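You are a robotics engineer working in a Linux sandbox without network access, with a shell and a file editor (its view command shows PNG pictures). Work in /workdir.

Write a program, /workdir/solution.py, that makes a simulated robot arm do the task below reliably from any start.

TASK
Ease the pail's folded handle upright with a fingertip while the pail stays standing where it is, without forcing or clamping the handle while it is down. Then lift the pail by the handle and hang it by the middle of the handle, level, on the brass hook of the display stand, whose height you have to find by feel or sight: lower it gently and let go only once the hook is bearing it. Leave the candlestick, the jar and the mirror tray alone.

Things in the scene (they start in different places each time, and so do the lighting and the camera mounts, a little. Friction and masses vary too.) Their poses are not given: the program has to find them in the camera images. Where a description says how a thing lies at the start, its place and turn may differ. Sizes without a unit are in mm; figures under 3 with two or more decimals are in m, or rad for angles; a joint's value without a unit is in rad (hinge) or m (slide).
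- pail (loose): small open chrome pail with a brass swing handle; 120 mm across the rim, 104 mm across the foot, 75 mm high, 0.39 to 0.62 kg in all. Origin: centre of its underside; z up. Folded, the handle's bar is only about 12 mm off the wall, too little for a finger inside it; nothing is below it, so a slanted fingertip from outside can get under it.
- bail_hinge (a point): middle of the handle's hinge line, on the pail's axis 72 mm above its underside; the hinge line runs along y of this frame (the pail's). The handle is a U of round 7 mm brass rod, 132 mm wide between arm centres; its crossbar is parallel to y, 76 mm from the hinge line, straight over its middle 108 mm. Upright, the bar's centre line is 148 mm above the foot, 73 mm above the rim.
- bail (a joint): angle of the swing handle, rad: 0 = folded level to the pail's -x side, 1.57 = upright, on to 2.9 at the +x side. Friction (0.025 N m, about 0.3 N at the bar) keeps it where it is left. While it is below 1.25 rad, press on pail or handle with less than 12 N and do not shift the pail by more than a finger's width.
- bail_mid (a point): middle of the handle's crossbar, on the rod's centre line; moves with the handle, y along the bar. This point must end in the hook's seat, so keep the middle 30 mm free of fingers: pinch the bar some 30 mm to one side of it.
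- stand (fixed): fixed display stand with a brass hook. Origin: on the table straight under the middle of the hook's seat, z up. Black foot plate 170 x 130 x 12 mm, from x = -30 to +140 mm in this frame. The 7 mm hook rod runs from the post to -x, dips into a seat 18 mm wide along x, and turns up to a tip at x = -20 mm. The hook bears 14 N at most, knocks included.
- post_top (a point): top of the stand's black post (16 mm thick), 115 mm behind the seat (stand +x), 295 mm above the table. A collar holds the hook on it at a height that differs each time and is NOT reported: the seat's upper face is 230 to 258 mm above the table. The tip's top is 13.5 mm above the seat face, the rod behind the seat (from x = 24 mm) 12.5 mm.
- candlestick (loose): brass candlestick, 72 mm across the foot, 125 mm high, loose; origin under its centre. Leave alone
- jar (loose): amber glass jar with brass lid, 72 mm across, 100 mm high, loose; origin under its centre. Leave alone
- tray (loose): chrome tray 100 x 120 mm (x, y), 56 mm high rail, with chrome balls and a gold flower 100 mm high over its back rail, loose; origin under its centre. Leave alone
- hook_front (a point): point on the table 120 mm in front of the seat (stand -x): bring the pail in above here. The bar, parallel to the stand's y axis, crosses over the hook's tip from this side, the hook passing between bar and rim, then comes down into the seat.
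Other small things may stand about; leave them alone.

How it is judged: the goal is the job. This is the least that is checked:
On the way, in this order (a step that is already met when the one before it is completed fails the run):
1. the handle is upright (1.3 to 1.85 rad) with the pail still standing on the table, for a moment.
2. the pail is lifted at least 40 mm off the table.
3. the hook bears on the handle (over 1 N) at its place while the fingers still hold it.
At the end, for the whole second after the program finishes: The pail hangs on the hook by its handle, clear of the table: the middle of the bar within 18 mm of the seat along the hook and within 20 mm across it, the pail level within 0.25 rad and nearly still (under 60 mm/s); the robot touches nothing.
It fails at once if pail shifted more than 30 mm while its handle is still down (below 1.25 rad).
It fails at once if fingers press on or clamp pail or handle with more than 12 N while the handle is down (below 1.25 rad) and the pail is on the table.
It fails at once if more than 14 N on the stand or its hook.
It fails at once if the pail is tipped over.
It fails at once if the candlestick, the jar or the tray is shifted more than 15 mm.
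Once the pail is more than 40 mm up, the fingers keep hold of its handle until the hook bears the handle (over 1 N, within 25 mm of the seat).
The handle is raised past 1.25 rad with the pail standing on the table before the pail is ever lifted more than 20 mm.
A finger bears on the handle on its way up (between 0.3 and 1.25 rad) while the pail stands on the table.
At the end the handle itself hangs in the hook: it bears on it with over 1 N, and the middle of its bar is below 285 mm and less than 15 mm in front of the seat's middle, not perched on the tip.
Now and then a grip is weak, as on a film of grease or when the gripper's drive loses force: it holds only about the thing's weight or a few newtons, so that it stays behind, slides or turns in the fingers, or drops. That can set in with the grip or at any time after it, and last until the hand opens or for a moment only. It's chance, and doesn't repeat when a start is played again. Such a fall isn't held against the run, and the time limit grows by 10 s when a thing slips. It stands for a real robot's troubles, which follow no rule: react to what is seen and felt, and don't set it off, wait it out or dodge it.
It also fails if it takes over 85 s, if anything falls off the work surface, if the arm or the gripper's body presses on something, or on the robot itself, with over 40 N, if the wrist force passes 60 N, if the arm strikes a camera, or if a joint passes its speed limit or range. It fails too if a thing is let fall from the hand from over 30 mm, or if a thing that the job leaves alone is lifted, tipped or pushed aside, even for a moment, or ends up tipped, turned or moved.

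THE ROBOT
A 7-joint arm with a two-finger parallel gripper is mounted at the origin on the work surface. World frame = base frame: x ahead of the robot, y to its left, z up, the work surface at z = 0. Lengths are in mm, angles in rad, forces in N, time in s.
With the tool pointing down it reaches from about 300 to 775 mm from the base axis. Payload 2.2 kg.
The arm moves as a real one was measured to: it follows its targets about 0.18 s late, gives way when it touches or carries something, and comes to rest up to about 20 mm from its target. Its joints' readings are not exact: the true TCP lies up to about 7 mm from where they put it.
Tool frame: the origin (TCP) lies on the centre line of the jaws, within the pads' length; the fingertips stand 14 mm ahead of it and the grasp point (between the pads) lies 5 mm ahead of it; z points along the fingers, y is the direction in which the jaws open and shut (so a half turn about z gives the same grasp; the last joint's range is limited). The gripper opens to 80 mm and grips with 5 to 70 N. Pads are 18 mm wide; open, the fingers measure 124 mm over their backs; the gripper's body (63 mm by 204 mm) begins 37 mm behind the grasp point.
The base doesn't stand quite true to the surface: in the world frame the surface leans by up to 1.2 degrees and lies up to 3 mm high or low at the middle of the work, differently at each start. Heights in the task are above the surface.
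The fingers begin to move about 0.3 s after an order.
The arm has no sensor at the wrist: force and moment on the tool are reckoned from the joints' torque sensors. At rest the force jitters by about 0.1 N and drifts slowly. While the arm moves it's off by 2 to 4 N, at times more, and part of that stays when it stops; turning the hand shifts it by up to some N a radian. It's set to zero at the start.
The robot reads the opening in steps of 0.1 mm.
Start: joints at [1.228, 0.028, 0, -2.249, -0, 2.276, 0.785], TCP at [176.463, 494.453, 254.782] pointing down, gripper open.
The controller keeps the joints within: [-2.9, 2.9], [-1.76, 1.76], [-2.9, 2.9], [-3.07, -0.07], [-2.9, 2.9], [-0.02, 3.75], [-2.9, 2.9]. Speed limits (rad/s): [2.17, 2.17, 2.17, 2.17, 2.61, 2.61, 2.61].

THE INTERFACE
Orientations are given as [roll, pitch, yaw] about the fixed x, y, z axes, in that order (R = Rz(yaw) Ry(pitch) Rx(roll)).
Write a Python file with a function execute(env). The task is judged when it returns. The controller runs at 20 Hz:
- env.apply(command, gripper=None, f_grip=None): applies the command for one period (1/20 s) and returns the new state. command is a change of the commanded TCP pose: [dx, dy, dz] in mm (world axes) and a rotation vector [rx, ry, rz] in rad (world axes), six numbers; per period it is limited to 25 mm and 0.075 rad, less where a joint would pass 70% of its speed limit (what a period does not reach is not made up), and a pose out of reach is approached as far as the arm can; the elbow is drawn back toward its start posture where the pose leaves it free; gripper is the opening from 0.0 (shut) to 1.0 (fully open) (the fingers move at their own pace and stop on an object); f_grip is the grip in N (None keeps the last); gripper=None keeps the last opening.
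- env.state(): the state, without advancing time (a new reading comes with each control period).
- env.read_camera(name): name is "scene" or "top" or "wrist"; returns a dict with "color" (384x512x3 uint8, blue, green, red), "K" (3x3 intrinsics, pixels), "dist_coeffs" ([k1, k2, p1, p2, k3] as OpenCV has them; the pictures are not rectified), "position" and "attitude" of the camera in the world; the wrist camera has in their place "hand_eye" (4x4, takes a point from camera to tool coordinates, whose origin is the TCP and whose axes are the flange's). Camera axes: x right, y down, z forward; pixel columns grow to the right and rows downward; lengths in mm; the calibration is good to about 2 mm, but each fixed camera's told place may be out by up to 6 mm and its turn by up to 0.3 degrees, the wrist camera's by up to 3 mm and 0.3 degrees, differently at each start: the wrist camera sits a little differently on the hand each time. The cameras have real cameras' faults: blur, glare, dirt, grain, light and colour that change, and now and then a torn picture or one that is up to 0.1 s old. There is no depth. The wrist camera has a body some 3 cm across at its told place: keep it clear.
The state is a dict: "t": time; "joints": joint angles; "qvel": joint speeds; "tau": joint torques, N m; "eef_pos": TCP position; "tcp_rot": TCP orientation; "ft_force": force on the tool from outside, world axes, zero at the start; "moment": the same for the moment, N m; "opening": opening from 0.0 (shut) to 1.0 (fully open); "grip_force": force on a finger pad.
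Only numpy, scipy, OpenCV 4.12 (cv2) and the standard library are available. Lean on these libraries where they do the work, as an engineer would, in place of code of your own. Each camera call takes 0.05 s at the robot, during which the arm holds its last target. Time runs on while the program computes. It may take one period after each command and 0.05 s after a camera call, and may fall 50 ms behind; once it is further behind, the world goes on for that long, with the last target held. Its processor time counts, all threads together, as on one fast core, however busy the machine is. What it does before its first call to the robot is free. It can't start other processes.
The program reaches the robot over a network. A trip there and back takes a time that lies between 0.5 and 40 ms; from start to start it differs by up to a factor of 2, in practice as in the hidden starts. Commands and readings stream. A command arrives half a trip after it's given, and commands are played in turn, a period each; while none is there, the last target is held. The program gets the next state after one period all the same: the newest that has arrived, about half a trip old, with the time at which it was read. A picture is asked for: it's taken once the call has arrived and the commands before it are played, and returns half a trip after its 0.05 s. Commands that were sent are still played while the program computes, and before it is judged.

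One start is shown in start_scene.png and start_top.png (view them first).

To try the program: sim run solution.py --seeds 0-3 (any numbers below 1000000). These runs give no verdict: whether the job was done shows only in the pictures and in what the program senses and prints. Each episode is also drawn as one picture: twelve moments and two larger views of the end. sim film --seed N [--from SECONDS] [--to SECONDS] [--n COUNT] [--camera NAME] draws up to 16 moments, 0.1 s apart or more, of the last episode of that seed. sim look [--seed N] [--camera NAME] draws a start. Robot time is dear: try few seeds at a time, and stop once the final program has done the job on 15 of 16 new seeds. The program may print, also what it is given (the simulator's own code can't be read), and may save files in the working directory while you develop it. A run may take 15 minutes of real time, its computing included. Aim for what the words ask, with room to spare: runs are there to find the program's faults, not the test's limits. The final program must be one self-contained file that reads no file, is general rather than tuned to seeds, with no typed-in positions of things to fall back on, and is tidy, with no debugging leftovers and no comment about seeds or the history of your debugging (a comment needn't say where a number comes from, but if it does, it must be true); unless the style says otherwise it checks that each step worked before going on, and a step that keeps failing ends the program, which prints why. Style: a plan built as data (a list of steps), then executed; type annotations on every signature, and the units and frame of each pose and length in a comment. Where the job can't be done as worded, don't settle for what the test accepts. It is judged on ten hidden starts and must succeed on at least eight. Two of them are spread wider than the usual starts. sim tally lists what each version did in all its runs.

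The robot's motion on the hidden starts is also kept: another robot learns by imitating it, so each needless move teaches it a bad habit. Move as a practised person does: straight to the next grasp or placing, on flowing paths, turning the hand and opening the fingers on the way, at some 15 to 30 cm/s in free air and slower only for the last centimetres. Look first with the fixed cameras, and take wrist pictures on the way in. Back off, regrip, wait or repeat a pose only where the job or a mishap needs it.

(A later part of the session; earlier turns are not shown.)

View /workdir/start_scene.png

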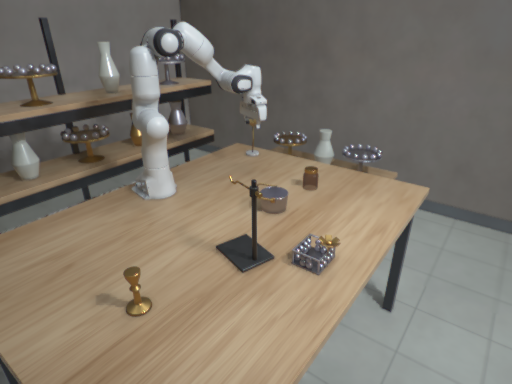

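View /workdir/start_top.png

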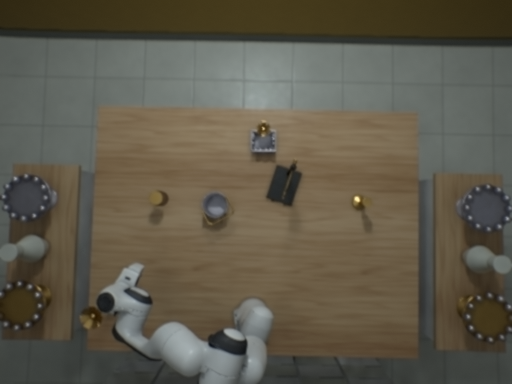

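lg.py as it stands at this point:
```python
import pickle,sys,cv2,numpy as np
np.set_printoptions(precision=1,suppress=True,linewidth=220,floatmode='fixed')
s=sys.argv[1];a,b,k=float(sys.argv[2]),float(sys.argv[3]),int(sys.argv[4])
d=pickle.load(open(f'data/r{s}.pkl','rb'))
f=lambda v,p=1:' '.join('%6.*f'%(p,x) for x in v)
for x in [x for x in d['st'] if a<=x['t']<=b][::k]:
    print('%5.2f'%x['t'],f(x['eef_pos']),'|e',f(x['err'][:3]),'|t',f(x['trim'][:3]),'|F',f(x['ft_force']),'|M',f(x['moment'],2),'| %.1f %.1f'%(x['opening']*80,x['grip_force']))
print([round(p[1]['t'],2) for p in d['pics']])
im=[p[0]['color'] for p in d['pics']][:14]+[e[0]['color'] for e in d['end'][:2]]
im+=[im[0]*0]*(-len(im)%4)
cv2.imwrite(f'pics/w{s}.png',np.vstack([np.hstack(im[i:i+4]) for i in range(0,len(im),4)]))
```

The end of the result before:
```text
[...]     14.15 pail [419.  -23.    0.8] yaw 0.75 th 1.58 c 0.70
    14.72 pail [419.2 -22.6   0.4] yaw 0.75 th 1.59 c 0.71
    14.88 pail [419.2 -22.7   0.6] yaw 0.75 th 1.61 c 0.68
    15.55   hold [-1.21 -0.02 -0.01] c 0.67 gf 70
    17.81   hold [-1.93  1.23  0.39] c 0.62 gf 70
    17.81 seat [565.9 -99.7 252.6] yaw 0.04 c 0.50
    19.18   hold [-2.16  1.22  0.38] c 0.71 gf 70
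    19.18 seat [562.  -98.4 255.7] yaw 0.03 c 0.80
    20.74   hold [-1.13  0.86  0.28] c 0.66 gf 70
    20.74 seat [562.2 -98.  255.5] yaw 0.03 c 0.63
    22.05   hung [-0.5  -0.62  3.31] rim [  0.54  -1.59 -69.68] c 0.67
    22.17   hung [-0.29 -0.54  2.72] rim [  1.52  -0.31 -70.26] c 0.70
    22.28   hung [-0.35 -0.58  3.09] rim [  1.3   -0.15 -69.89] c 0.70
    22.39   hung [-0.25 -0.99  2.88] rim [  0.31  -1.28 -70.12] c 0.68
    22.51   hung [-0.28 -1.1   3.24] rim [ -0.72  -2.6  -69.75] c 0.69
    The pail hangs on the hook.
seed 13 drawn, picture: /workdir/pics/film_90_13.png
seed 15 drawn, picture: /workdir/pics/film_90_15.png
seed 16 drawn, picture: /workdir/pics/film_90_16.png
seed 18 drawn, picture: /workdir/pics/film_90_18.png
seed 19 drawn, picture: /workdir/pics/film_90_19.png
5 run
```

View /workdir/pics/film_90_19.png

```bash
cd /workdir && python3 lg.py 18 11.0 14.0 1;  python3 lg.py 18 14.8 24.5 3; sim tally | tail -6
```

View /workdir/pics/w18.png

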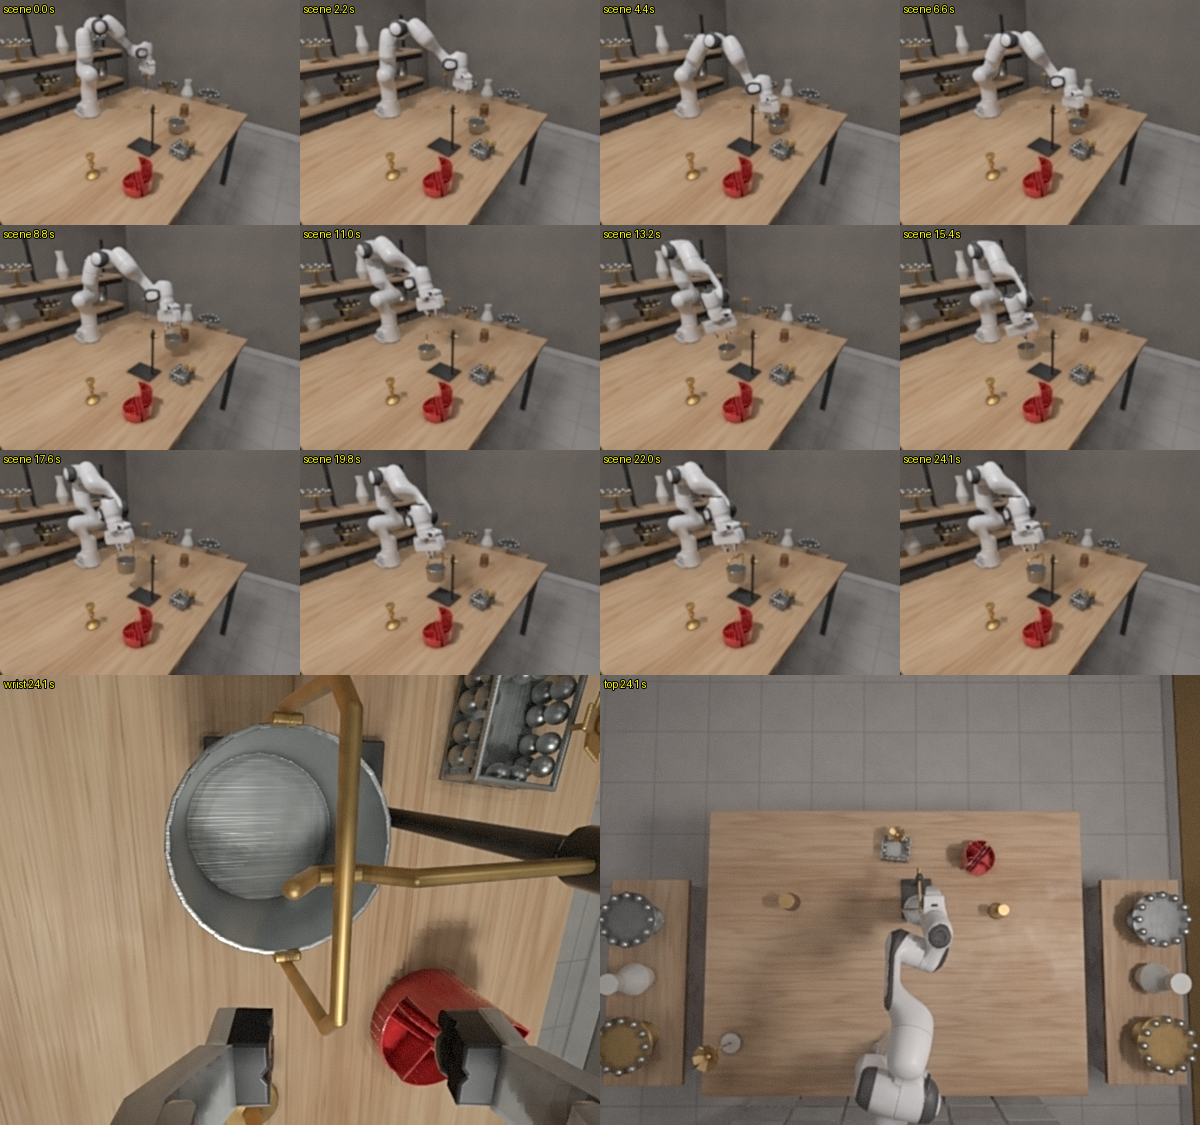

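```text
11.01  509.2 -198.1  294.3 |e    2.0    2.3   -0.2 |t    0.0   -1.7    8.7 |F   -0.8   -3.4   -4.3 |M  -0.32   0.68   0.30 | 5.5 70.0
11.06  512.1 -198.5  294.1 |e    2.1    2.3   -0.5 |t    0.2   -1.5    8.6 |F    1.9   -2.9   -3.8 |M  -0.36   0.61   0.54 | 5.5 70.0
11.11  515.4 -198.5  293.5 |e    1.8    1.9   -0.7 |t    0.4   -1.4    8.6 |F    1.6   -2.7   -4.3 |M  -0.28   0.54   0.48 | 5.5 70.0
11.16  518.9 -198.3  292.8 |e    1.1    1.3   -0.5 |t    0.5   -1.2    8.5 |F   -0.3   -2.7   -4.8 |M  -0.23   0.56   0.27 | 5.5 70.0
11.21  522.4 -197.9  291.7 |e    0.3    0.6   -0.2 |t    0.5   -1.2    8.5 |F    0.7   -1.7   -2.7 |M  -0.40   0.73   0.22 | 5.5 70.0
11.26  525.7 -197.4  290.3 |e   -0.6   -0.2    0.4 |t    0.5   -1.2    8.5 |F    0.4   -1.1   -3.1 |M  -0.35   0.71   0.14 | 5.5 70.0
11.31  528.4 -196.9  288.6 |e   -1.4   -0.9    1.1 |t    0.3   -1.3    8.6 |F    1.7   -1.4   -5.0 |M  -0.14   0.40   0.30 | 5.5 70.0
11.36  530.5 -196.6  286.8 |e   -1.9   -1.5    1.9 |t    0.2   -1.4    8.8 |F   -0.0   -1.7   -5.1 |M  -0.14   0.47   0.12 | 5.5 70.0
11.41  531.9 -196.4  284.9 |e   -2.3   -1.8    2.6 |t   -0.0   -1.6    9.1 |F    0.5   -2.1   -5.3 |M  -0.13   0.45   0.29 | 5.5 70.0
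11.46  532.8 -196.6  283.2 |e   -2.4   -1.6    3.1 |t   -0.3   -1.7    9.3 |F    0.9   -1.4   -3.2 |M  -0.35   0.69   0.22 | 5.5 70.0
11.51  533.1 -197.2  281.6 |e   -2.4   -1.2    3.4 |t   -0.5   -1.8    9.6 |F   -0.3   -1.7   -5.3 |M  -0.14   0.55   0.17 | 5.5 70.0
11.56  533.0 -197.9  280.2 |e   -2.2   -0.4    3.3 |t   -0.7   -1.9    9.9 |F    0.3   -3.3   -4.3 |M  -0.32   0.52   0.34 | 5.5 70.0
11.67  530.7 -199.4  276.6 |e    0.1    1.1    3.8 |t   -0.7   -1.8   10.3 |F    0.9   -0.8   -2.6 |M  -0.40   0.79   0.18 | 5.5 70.0
11.72  529.5 -199.9  274.9 |e    1.3    1.6    4.3 |t   -0.5   -1.6   10.7 |F    1.4   -2.1   -4.3 |M  -0.34   0.62   0.41 | 5.5 70.0
11.77  528.6 -200.1  273.6 |e    2.3    1.8    4.6 |t   -0.3   -1.5   11.1 |F    1.1   -1.9   -5.5 |M  -0.18   0.51   0.33 | 5.5 70.0
11.82  528.0 -200.0  272.8 |e    2.8    1.7    4.4 |t   -0.1   -1.3   11.5 |F   -0.1   -2.5   -4.9 |M  -0.32   0.75   0.34 | 5.5 70.0
11.87  528.1 -199.7  272.7 |e    2.7    1.3    3.5 |t    0.1   -1.2   11.8 |F    1.0   -1.8   -3.8 |M  -0.31   0.63   0.32 | 5.5 70.0
11.92  528.3 -199.1  272.7 |e    2.4    0.6    2.5 |t    0.4   -1.1   12.0 |F   -0.0   -1.6   -4.9 |M  -0.21   0.65   0.20 | 5.5 70.0
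11.97  528.5 -198.5  272.6 |e    2.0   -0.1    1.3 |t    0.5   -1.2   12.1 |F    0.4   -3.3   -4.7 |M  -0.28   0.53   0.43 | 5.5 70.0
12.02  528.7 -198.0  272.5 |e    1.6   -0.8    0.3 |t    0.7   -1.2   12.1 |F   -0.7   -2.7   -4.7 |M  -0.22   0.60   0.27 | 5.5 70.0
12.07  528.8 -197.7  272.3 |e    1.2   -1.2   -0.5 |t    0.8   -1.3   12.1 |F   -0.4   -2.2   -5.0 |M  -0.15   0.54   0.24 | 5.5 70.0
12.12  528.9 -197.9  271.8 |e    0.9   -1.3   -1.0 |t    0.9   -1.5   12.1 |F    0.7   -1.7   -4.0 |M  -0.23   0.59   0.31 | 5.5 70.0
12.17  528.8 -198.4  270.9 |e    0.7   -1.0   -1.1 |t    0.9   -1.5   12.1 |F    0.6   -2.4   -4.0 |M  -0.30   0.61   0.37 | 5.5 70.0
12.22  528.5 -199.1  269.9 |e    0.8   -0.4   -0.9 |t    1.0   -1.6   12.1 |F    1.9   -2.8   -5.3 |M  -0.20   0.41   0.54 | 5.5 70.0
12.27  528.2 -199.9  268.7 |e    0.9    0.2   -0.6 |t    1.1   -1.6   12.1 |F    1.9   -1.5   -5.3 |M  -0.13   0.41   0.37 | 5.5 70.0
12.32  527.8 -200.5  267.5 |e    1.1    0.7   -0.3 |t    1.2   -1.5   12.1 |F   -0.3   -0.6   -4.5 |M  -0.21   0.65  -0.00 | 5.5 70.0
12.37  527.6 -200.9  266.4 |e    1.2    1.0   -0.1 |t    1.3   -1.4   12.1 |F    0.4   -1.6   -3.4 |M  -0.39   0.75   0.21 | 5.5 70.0
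12.42  527.5 -201.1  265.4 |e    1.2    1.1    0.1 |t    1.4   -1.3   12.1 |F   -0.1   -0.9   -2.9 |M  -0.41   0.83   0.07 | 5.5 70.0
12.47  527.7 -200.9  264.6 |e    1.0    0.9    0.1 |t    1.5   -1.2   12.1 |F   -0.8   -0.3   -2.6 |M  -0.42   0.90  -0.07 | 5.5 70.0
12.52  528.1 -200.7  264.1 |e    0.6    0.7   -0.2 |t    1.5   -1.2   12.1 |F   -0.5   -0.1   -1.5 |M  -0.28   0.82  -0.01 | 5.5 70.0
12.57  528.6 -200.3  264.0 |e    0.1    0.3   -0.9 |t    1.5   -1.1   12.1 |F   -0.2    0.1   -1.5 |M  -0.21   0.70  -0.03 | 5.5 70.0
12.62  529.0 -200.0  264.1 |e   -0.3   -0.1   -1.8 |t    1.5   -1.1   12.1 |F   -1.0   -0.5   -3.8 |M  -0.02   0.50  -0.06 | 5.5 70.0
12.67  529.3 -199.7  264.1 |e   -0.6   -0.3   -2.6 |t    1.5   -1.2   12.1 |F   -0.6   -0.2   -4.4 |M   0.08   0.35  -0.04 | 5.5 70.0
12.72  529.4 -199.6  264.0 |e   -0.7   -0.5   -3.3 |t    1.4   -1.2   12.1 |F   -0.7   -0.9   -3.6 |M   0.02   0.40   0.03 | 5.5 70.0
12.77  529.4 -199.6  263.9 |e   -0.8   -0.4   -4.0 |t    1.3   -1.3   12.1 |F   -0.6   -1.5   -3.1 |M   0.03   0.39   0.17 | 5.5 70.0
12.82  529.4 -199.6  263.8 |e   -0.8   -0.4   -4.7 |t    1.2   -1.3   12.1 |F   -0.6   -1.4   -2.4 |M   0.04   0.39   0.18 | 5.5 70.0
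12.87  529.4 -199.6  263.8 |e   -0.7   -0.4   -5.5 |t    1.2   -1.3   12.1 |F   -0.1   -1.6   -2.1 |M   0.02   0.37   0.25 | 5.5 70.0
12.92  529.4 -199.6  263.7 |e   -0.8   -0.4   -6.2 |t    1.1   -1.4   12.1 |F    0.1   -1.6   -1.5 |M  -0.00   0.38   0.29 | 5.5 70.0
12.97  529.4 -199.6  263.6 |e   -0.8   -0.4   -6.9 |t    1.0   -1.4   12.1 |F    0.1   -1.7   -0.5 |M  -0.04   0.45   0.32 | 5.5 70.0
13.02  529.5 -199.6  263.5 |e   -0.8   -0.4   -7.6 |t    1.0   -1.4   12.1 |F    0.1   -2.0    0.0 |M  -0.06   0.46   0.38 | 5.5 70.0
13.13  529.5 -199.6  263.4 |e   -0.0    0.0    0.2 |t    0.2   -1.9    1.6 |F   -0.3   -1.6    0.9 |M  -0.01   0.49   0.34 | 5.5 70.0
13.18  529.5 -199.6  263.3 |e   -0.1    0.0    0.2 |t    0.2   -1.9    1.6 |F   -0.5   -2.1    1.0 |M  -0.04   0.51   0.36 | 5.5 70.0
13.23  529.5 -199.6  263.4 |e   -0.1   -0.0    0.2 |t    0.2   -1.9    1.7 |F   -0.6   -2.2    0.9 |M  -0.05   0.52   0.37 | 5.5 70.0
13.28  529.5 -199.6  263.4 |e   -0.1   -0.0    0.2 |t    0.2   -1.9    1.7 |F   -1.1   -2.0    0.9 |M  -0.05   0.56   0.33 | 5.5 70.0
13.33  529.5 -199.6  263.4 |e   -0.1    0.0    0.2 |t    0.2   -1.9    1.7 |F   -1.3   -2.1    0.7 |M  -0.05   0.58   0.32 | 5.5 70.0
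13.38  529.5 -199.6  263.4 |e   -0.1   -0.0    0.2 |t    0.1   -1.9    1.7 |F   -1.3   -2.2    0.8 |M  -0.08   0.57   0.32 | 5.5 70.0
13.43  529.6 -199.6  263.4 |e   -0.1    0.0    0.1 |t    0.1   -1.9    1.7 |F   -0.2   -2.4   -0.2 |M  -0.16   0.43   0.25 | 7.2 0.0
13.48  529.6 -199.5  263.4 |e   -0.2   -0.1    0.1 |t    0.1   -1.9    1.7 |F   -0.4   -2.0    0.1 |M  -0.19   0.51   0.19 | 10.9 0.0
13.53  529.6 -199.4  263.4 |e   -0.2   -0.2    0.1 |t    0.1   -1.9    1.7 |F   -0.3   -2.4    0.1 |M  -0.21   0.51   0.24 | 15.5 0.0
13.58  529.7 -199.3  263.4 |e   -0.2   -0.3    0.2 |t    0.1   -1.9    1.7 |F   -0.4   -2.9    0.2 |M  -0.25   0.51   0.31 | 20.3 0.0
13.63  529.6 -199.2  263.3 |e   -0.2   -0.4    0.2 |t    0.1   -2.0    1.8 |F   -1.0   -2.7   -0.0 |M  -0.22   0.52   0.21 | 25.2 0.0
13.68  529.6 -199.1  263.3 |e   -0.2   -0.5    0.3 |t    0.0   -2.0    1.8 |F   -1.0   -2.4   -0.2 |M  -0.17   0.49   0.18 | 30.1 0.0
13.73  529.6 -199.1  263.2 |e   -0.2   -0.5    0.5 |t    0.0   -2.0    1.8 |F   -0.7   -2.5   -0.3 |M  -0.17   0.47   0.23 | 35.0 0.0
13.78  529.6 -199.1  263.3 |e   -0.3   -0.5    1.0 |t   -0.0   -2.1    1.9 |F   -0.7   -2.6   -0.4 |M  -0.18   0.48   0.25 | 40.1 0.0
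13.83  529.5 -199.2  263.6 |e   -0.6   -0.4    1.7 |t   -0.1   -2.1    2.1 |F   -0.5   -2.7   -0.2 |M  -0.24   0.53   0.23 | 43.2 0.0
13.88  529.0 -199.4  264.7 |e   -0.7   -0.2    2.5 |t   -0.1   -2.2    2.3 |F   -0.0   -1.8   -1.8 |M  -0.02   0.31   0.20 | 44.4 0.0
13.93  528.2 -199.7  266.6 |e   -0.7   -0.0    3.2 |t   -0.2   -2.2    2.6 |F    1.9   -1.1   -1.5 |M  -0.05   0.30   0.35 | 44.7 0.0
13.98  527.2 -200.0  269.6 |e   -0.7    0.2    3.5 |t   -0.2   -2.1    2.9 |F    2.2   -1.2   -1.3 |M  -0.06   0.29   0.37 | 44.9 0.0
[0.0, 2.51, 2.92, 6.43, 6.95, 7.17, 7.83, 10.34, 11.56, 13.02, 14.28, 14.4, 14.51, 14.62, 14.74, 14.85, 24.27, 24.33, 24.44, 26.06, 26.57, 26.78, 27.45, 30.07, 31.38, 32.84, 34.11, 34.22, 34.33, 34.44, 34.56]
14.85  516.0 -199.6  307.8 |e   -1.3   -0.8    3.5 |t   -0.1   -2.2    1.7 |F    0.1   -2.2    0.0 |M  -0.25   0.50   0.27 | 45.0 0.0
15.07  515.9 -200.8  306.8 |e   -1.2    0.4    4.3 |t   -0.4   -2.1    3.0 |F   -1.0   -2.0    0.4 |M  -0.27   0.63   0.13 | 45.0 0.0
15.22  516.0 -201.1  309.3 |e   -0.8    0.8    0.1 |t   -0.7   -1.9    3.4 |F   -0.0   -2.4   -1.1 |M  -0.00   0.26   0.29 | 45.0 0.0
15.37  516.6 -199.8  306.0 |e    0.3   -0.1   -1.8 |t   -0.7   -1.8    3.0 |F    0.8   -3.5   -0.4 |M  -0.14   0.31   0.51 | 55.0 0.0
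15.52  518.0 -197.6  295.9 |e    1.2   -1.6    0.5 |t   -0.4   -2.1    2.8 |F    0.1   -1.6    1.0 |M  -0.25   0.60   0.24 | 69.6 0.0
15.67  521.0 -196.7  285.3 |e    0.7   -1.9    3.1 |t   -0.2   -2.7    3.5 |F    0.8   -1.4    1.9 |M  -0.39   0.71   0.28 | 79.3 0.0
15.82  523.6 -197.2  278.1 |e    0.2   -0.9    3.3 |t   -0.1   -3.0    4.4 |F    0.7   -2.0    0.7 |M  -0.27   0.54   0.33 | 79.9 0.0
15.97  525.8 -198.2  274.9 |e   -0.3    0.3    1.2 |t   -0.1   -3.0    4.9 |F    0.7   -1.0    0.2 |M  -0.14   0.43   0.17 | 80.0 0.0
16.12  526.9 -198.3  272.1 |e   -0.0    0.5   -0.5 |t   -0.2   -2.9    4.9 |F    2.1   -0.5    0.5 |M  -0.14   0.42   0.30 | 80.0 0.0
16.27  528.1 -198.1  268.1 |e    0.1    0.3   -0.9 |t   -0.2   -2.8    4.7 |F    1.2   -1.4    1.3 |M  -0.26   0.55   0.31 | 80.0 0.0
16.42  529.2 -197.9  263.5 |e    0.1    0.1    0.3 |t   -0.1   -2.8    4.7 |F   -2.1   -2.4   -1.6 |M  -0.03   0.39   0.04 | 80.0 0.0
16.57  529.6 -197.9  260.8 |e    0.2    0.1    1.3 |t   -0.1   -2.7    5.0 |F    0.9   -2.3   -1.8 |M   0.00   0.23   0.36 | 80.0 0.0
16.72  529.5 -198.2  260.8 |e    0.4    0.4    1.1 |t    0.0   -2.7    5.3 |F    1.4   -2.9   -0.8 |M  -0.11   0.30   0.49 | 80.0 0.0
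16.87  529.5 -198.4  261.0 |e    0.3    0.7    0.9 |t    0.1   -2.5    5.5 |F    1.2   -3.2   -0.6 |M  -0.15   0.33   0.53 | 70.1 0.0
17.02  529.6 -198.2  261.2 |e    0.2    0.5    0.7 |t    0.2   -2.3    5.7 |F    1.0   -2.6    0.0 |M  -0.19   0.40   0.43 | 55.3 0.0
17.17  529.7 -197.9  261.3 |e    0.1    0.2    0.6 |t    0.2   -2.3    5.9 |F    1.5   -1.9    0.8 |M  -0.25   0.49   0.40 | 40.4 0.0
17.32  529.8 -197.9  261.3 |e    0.1    0.2    0.6 |t    0.3   -2.2    6.0 |F    1.4   -1.6    0.8 |M  -0.23   0.49   0.34 | 25.5 0.0
17.47  529.7 -198.0  261.3 |e    0.1    0.2    0.6 |t    0.3   -2.2    6.2 |F    1.6   -1.7    0.6 |M  -0.24   0.47   0.39 | 10.6 0.0
17.62  529.9 -197.9  261.5 |e    0.0    0.1    0.4 |t    0.3   -2.1   16.3 |F    1.6   -1.5    1.0 |M  -0.34   0.55   0.32 | 5.5 70.0
17.77  530.1 -197.9  262.8 |e   -0.2    0.1   -0.5 |t    0.3   -2.1   16.3 |F    1.4   -1.5   -3.6 |M  -0.44   0.64   0.27 | 5.5 70.0
17.92  530.0 -197.4  268.0 |e   -0.0   -0.4   -2.6 |t    0.3   -2.1   15.8 |F   -0.2   -1.7   -4.9 |M  -0.23   0.67   0.21 | 5.5 70.0
18.07  532.0 -197.9  278.0 |e   -1.9   -0.1   -5.8 |t   -0.1   -2.2   14.5 |F    0.3   -2.5   -4.4 |M  -0.26   0.54   0.31 | 5.5 70.0
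18.22  532.8 -198.5  287.0 |e   -2.5    0.4   -5.9 |t   -0.8   -2.1   12.8 |F   -0.5   -2.1   -4.2 |M  -0.27   0.60   0.15 | 5.5 70.0
18.37  531.3 -198.6  293.4 |e   -1.6    0.3   -3.8 |t   -1.3   -2.0   11.6 |F    1.9   -2.9   -4.4 |M  -0.32   0.54   0.59 | 5.5 70.0
18.52  525.7 -199.5  297.8 |e   -1.7    0.7   -2.3 |t   -1.8   -1.9   10.9 |F    2.3   -2.2   -4.5 |M  -0.22   0.32   0.39 | 5.5 70.0
18.67  510.9 -200.6  298.1 |e    0.6    1.1   -0.5 |t   -1.8   -1.6   10.6 |F    2.5   -2.8   -4.2 |M  -0.32   0.47   0.57 | 5.5 70.0
18.82  492.9 -201.1  297.3 |e    2.3    0.6    0.5 |t   -1.3   -1.4   10.6 |F    1.3   -0.9   -3.2 |M  -0.37   0.72   0.25 | 5.5 70.0
18.97  476.0 -201.0  297.5 |e    2.6   -0.5    0.4 |t   -0.6   -1.4   10.8 |F    1.5    0.5   -4.2 |M  -0.16   0.59   0.13 | 5.5 70.0
19.12  460.2 -201.6  298.2 |e    1.8   -0.8   -0.4 |t   -0.1   -1.6   10.7 |F    2.0   -2.5   -4.5 |M  -0.25   0.49   0.51 | 5.5 70.0
19.27  445.2 -200.5  298.4 |e    1.2    0.6   -0.6 |t    0.3   -1.6   10.6 |F    1.1   -3.7   -3.8 |M  -0.49   0.63   0.43 | 5.5 70.0
19.42  433.1 -188.2  297.9 |e    1.0    2.2   -0.0 |t    0.6   -1.1   10.5 |F    0.9   -4.3   -4.3 |M  -0.54   0.63   0.45 | 5.5 70.0
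19.57  425.0 -161.6  297.7 |e    0.2    1.2    0.1 |t    0.7   -0.7   10.5 |F    0.8   -3.7   -3.3 |M  -0.52   0.71   0.46 | 5.5 70.0
19.72  417.6 -130.9  298.3 |e    0.9   -0.0   -0.6 |t    0.8   -0.6   10.5 |F    0.7   -1.6   -5.4 |M  -0.07   0.47   0.35 | 5.5 70.0
19.87  414.3 -102.2  298.5 |e    3.9    0.1   -1.9 |t    1.6   -0.6   10.1 |F    1.0   -1.8   -2.8 |M  -0.34   0.79   0.47 | 5.5 70.0
20.02  420.2  -75.8  296.7 |e    6.7    1.6   -2.6 |t    3.2   -0.3    9.4 |F    0.6   -1.4   -3.8 |M  -0.21   0.67   0.37 | 5.5 70.0
20.17  436.2  -51.1  294.1 |e    4.3    4.4   -3.1 |t    4.7    0.6    8.6 |F    0.5   -1.6   -5.7 |M  -0.02   0.42   0.24 | 5.5 70.0
20.32  456.1  -24.7  289.9 |e   -1.7    5.5   -2.2 |t    4.7    2.0    7.9 |F    0.9   -2.6   -5.4 |M  -0.07   0.36   0.34 | 5.5 70.0
20.47  472.1    3.5  283.7 |e   -3.9    4.5    0.1 |t    3.8    3.4    7.8 |F    0.7   -0.6   -2.9 |M  -0.15   0.70   0.11 | 5.5 70.0
20.62  483.5   31.2  275.3 |e   -2.3    2.4   -0.2 |t    3.0    4.2    7.8 |F   -1.1    0.1   -4.8 |M   0.10   0.50  -0.10 | 5.5 70.0
20.77  492.9   56.9  261.7 |e    0.2    0.1   -2.0 |t    2.8    4.4    7.4 |F    1.2   -1.0   -3.4 |M  -0.01   0.59   0.29 | 5.5 70.0
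20.92  502.7   79.5  242.0 |e    1.6   -0.5   -1.2 |t    3.2    4.3    6.9 |F    0.7   -0.8   -5.5 |M   0.16   0.37   0.24 | 5.5 70.0
21.07  512.4   97.9  221.4 |e    0.6   -1.5    2.4 |t    3.5    4.1    7.2 |F    1.3   -1.1   -5.3 |M   0.10   0.42   0.32 | 5.5 70.0
21.22  518.6  110.5  205.5 |e   -1.3   -5.9    5.3 |t    3.3    2.9    8.5 |F    1.6   -1.2   -4.9 |M   0.08   0.48   0.41 | 5.5 70.0
21.37  519.8  113.0  196.4 |e   -1.9   -7.1    4.7 |t    2.8    1.0    9.9 |F    2.8   -1.5   -4.7 |M   0.07   0.38   0.50 | 5.5 70.0
21.52  516.7  108.5  189.8 |e    1.2   -2.6    2.0 |t    2.8   -0.2   10.2 |F   -0.4   -1.0   -3.6 |M  -0.01   0.72   0.09 | 5.5 70.0
21.67  515.3  105.9  182.9 |e    2.6   -0.0    0.2 |t    3.4   -0.3   10.2 |F    2.0   -0.9   -3.2 |M  -0.05   0.70   0.23 | 5.5 70.0
21.82  517.5  106.9  176.2 |e    0.4   -1.0    0.0 |t    3.8   -0.5   10.2 |F    2.3   -1.2   -2.5 |M  -0.06   0.77   0.32 | 5.5 70.0
21.97  519.1  107.8  170.2 |e   -1.2   -1.9    0.9 |t    3.6   -1.0   10.2 |F    0.3   -0.7   -5.2 |M   0.12   0.48   0.16 | 5.5 70.0
22.12  519.1  106.9  165.3 |e   -1.2   -1.1    1.2 |t    3.2   -1.3   10.2 |F    0.9   -1.9   -4.6 |M   0.02   0.52   0.36 | 5.5 70.0
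22.27  518.9  106.2  161.4 |e   -1.0   -0.3    0.7 |t    2.9   -1.5   10.2 |F    0.5   -3.1   -4.5 |M  -0.03   0.53   0.49 | 5.5 70.0
22.42  518.6  106.2  157.2 |e   -0.7   -0.3    0.4 |t    2.7   -1.5   10.2 |F    1.0   -0.9   -2.9 |M  -0.03   0.75   0.20 | 5.5 70.0
22.57  519.1  106.1  154.9 |e   -1.2   -0.2   -1.9 |t    2.5   -1.6   10.2 |F   -0.8   -1.6   -1.3 |M   0.11   0.51   0.15 | 5.5 70.0
22.72  519.7  105.7  154.1 |e   -1.8    0.1   -5.6 |t    2.0   -1.6   10.2 |F   -1.3   -2.9    1.7 |M   0.10   0.35   0.37 | 5.5 70.0
22.87  520.3  106.0  154.1 |e   -0.3   -0.2    0.1 |t   -0.3   -1.6   -2.3 |F    0.7   -1.7    2.7 |M   0.06   0.08   0.36 | 6.7 5.0
23.02  520.4  106.0  154.1 |e   -0.5   -0.2    0.1 |t   -0.4   -1.6   -2.2 |F    0.2   -2.7    3.2 |M  -0.13   0.16   0.37 | 6.7 5.0
23.17  520.1  105.8  153.6 |e   -0.1    0.0    0.6 |t   -0.5   -1.6   -2.2 |F    0.7   -2.3   -2.0 |M   0.13   0.13   0.39 | 12.1 0.0
23.32  519.6  106.3  153.1 |e    0.4   -0.5    1.0 |t   -0.4   -1.7   -1.9 |F    0.4   -1.1   -1.6 |M   0.18   0.17   0.20 | 26.4 0.0
23.47  519.7  106.6  153.1 |e    0.3   -0.8    1.0 |t   -0.3   -1.9   -1.6 |F   -0.3   -1.5   -1.1 |M   0.12   0.29   0.20 | 41.3 0.0
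23.62  519.9  106.1  153.1 |e    0.0   -0.2    1.3 |t   -0.3   -2.1   -1.3 |F   -1.4   -0.7   -1.1 |M   0.15   0.33   0.00 | 56.2 0.0
23.77  519.8  106.3  154.2 |e   -0.9   -0.2    3.4 |t   -0.4   -2.1   -0.6 |F    1.3   -1.8    0.2 |M  -0.00   0.47   0.35 | 71.1 0.0
23.92  517.5  105.5  162.4 |e   -1.5    1.5    4.9 |t   -0.7   -1.9    0.6 |F   -0.6   -1.7   -1.8 |M   0.11   0.30   0.17 | 79.5 0.0
24.07  514.0  105.6  179.9 |e   -2.2    2.8    1.9 |t   -1.3   -1.2    1.5 |F    0.7   -3.4   -1.6 |M   0.04   0.16   0.53 | 80.0 0.0
24.22  508.8  107.9  198.7 |e   -1.0    1.7   -3.4 |t   -1.7   -0.6    1.0 |F    0.3   -1.0   -1.5 |M   0.21   0.06   0.14 | 80.0 0.0
[0.0, 2.51, 2.92, 6.43, 6.95, 7.17, 7.83, 10.34, 11.56, 13.02, 14.28, 14.4, 14.51, 14.62, 14.74, 14.85, 24.27, 24.33, 24.44, 26.06, 26.57, 26.78, 27.45, 30.07, 31.38, 32.84, 34.11, 34.22, 34.33, 34.44, 34.56]
version 8, dev.py: 8 runs, on seeds 4-11; peak wrist force 7 N, highest fall 0 mm, largest shift of a thing to be left alone 0 mm
version 9, dev.py: 8 runs, on seeds 7-8,12-17; peak wrist force 7 N, highest fall 0 mm, largest shift of a thing to be left alone 0 mm
version 10, dev.py: 6 runs, on seeds 8,16,18-21; peak wrist force 6 N, highest fall 0 mm, largest shift of a thing to be left alone 0 mm
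version 11, dev.py: 4 runs, on seeds 12-15; peak wrist force 17 N, highest fall 50 mm, largest shift of a thing to be left alone 0 mm
version 12, dev.py: 5 runs, on seeds 13,15-16,18-19; peak wrist force 7 N, highest fall 86 mm, largest shift of a thing to be left alone 0 mm
The program as it stands hasn't run.
```

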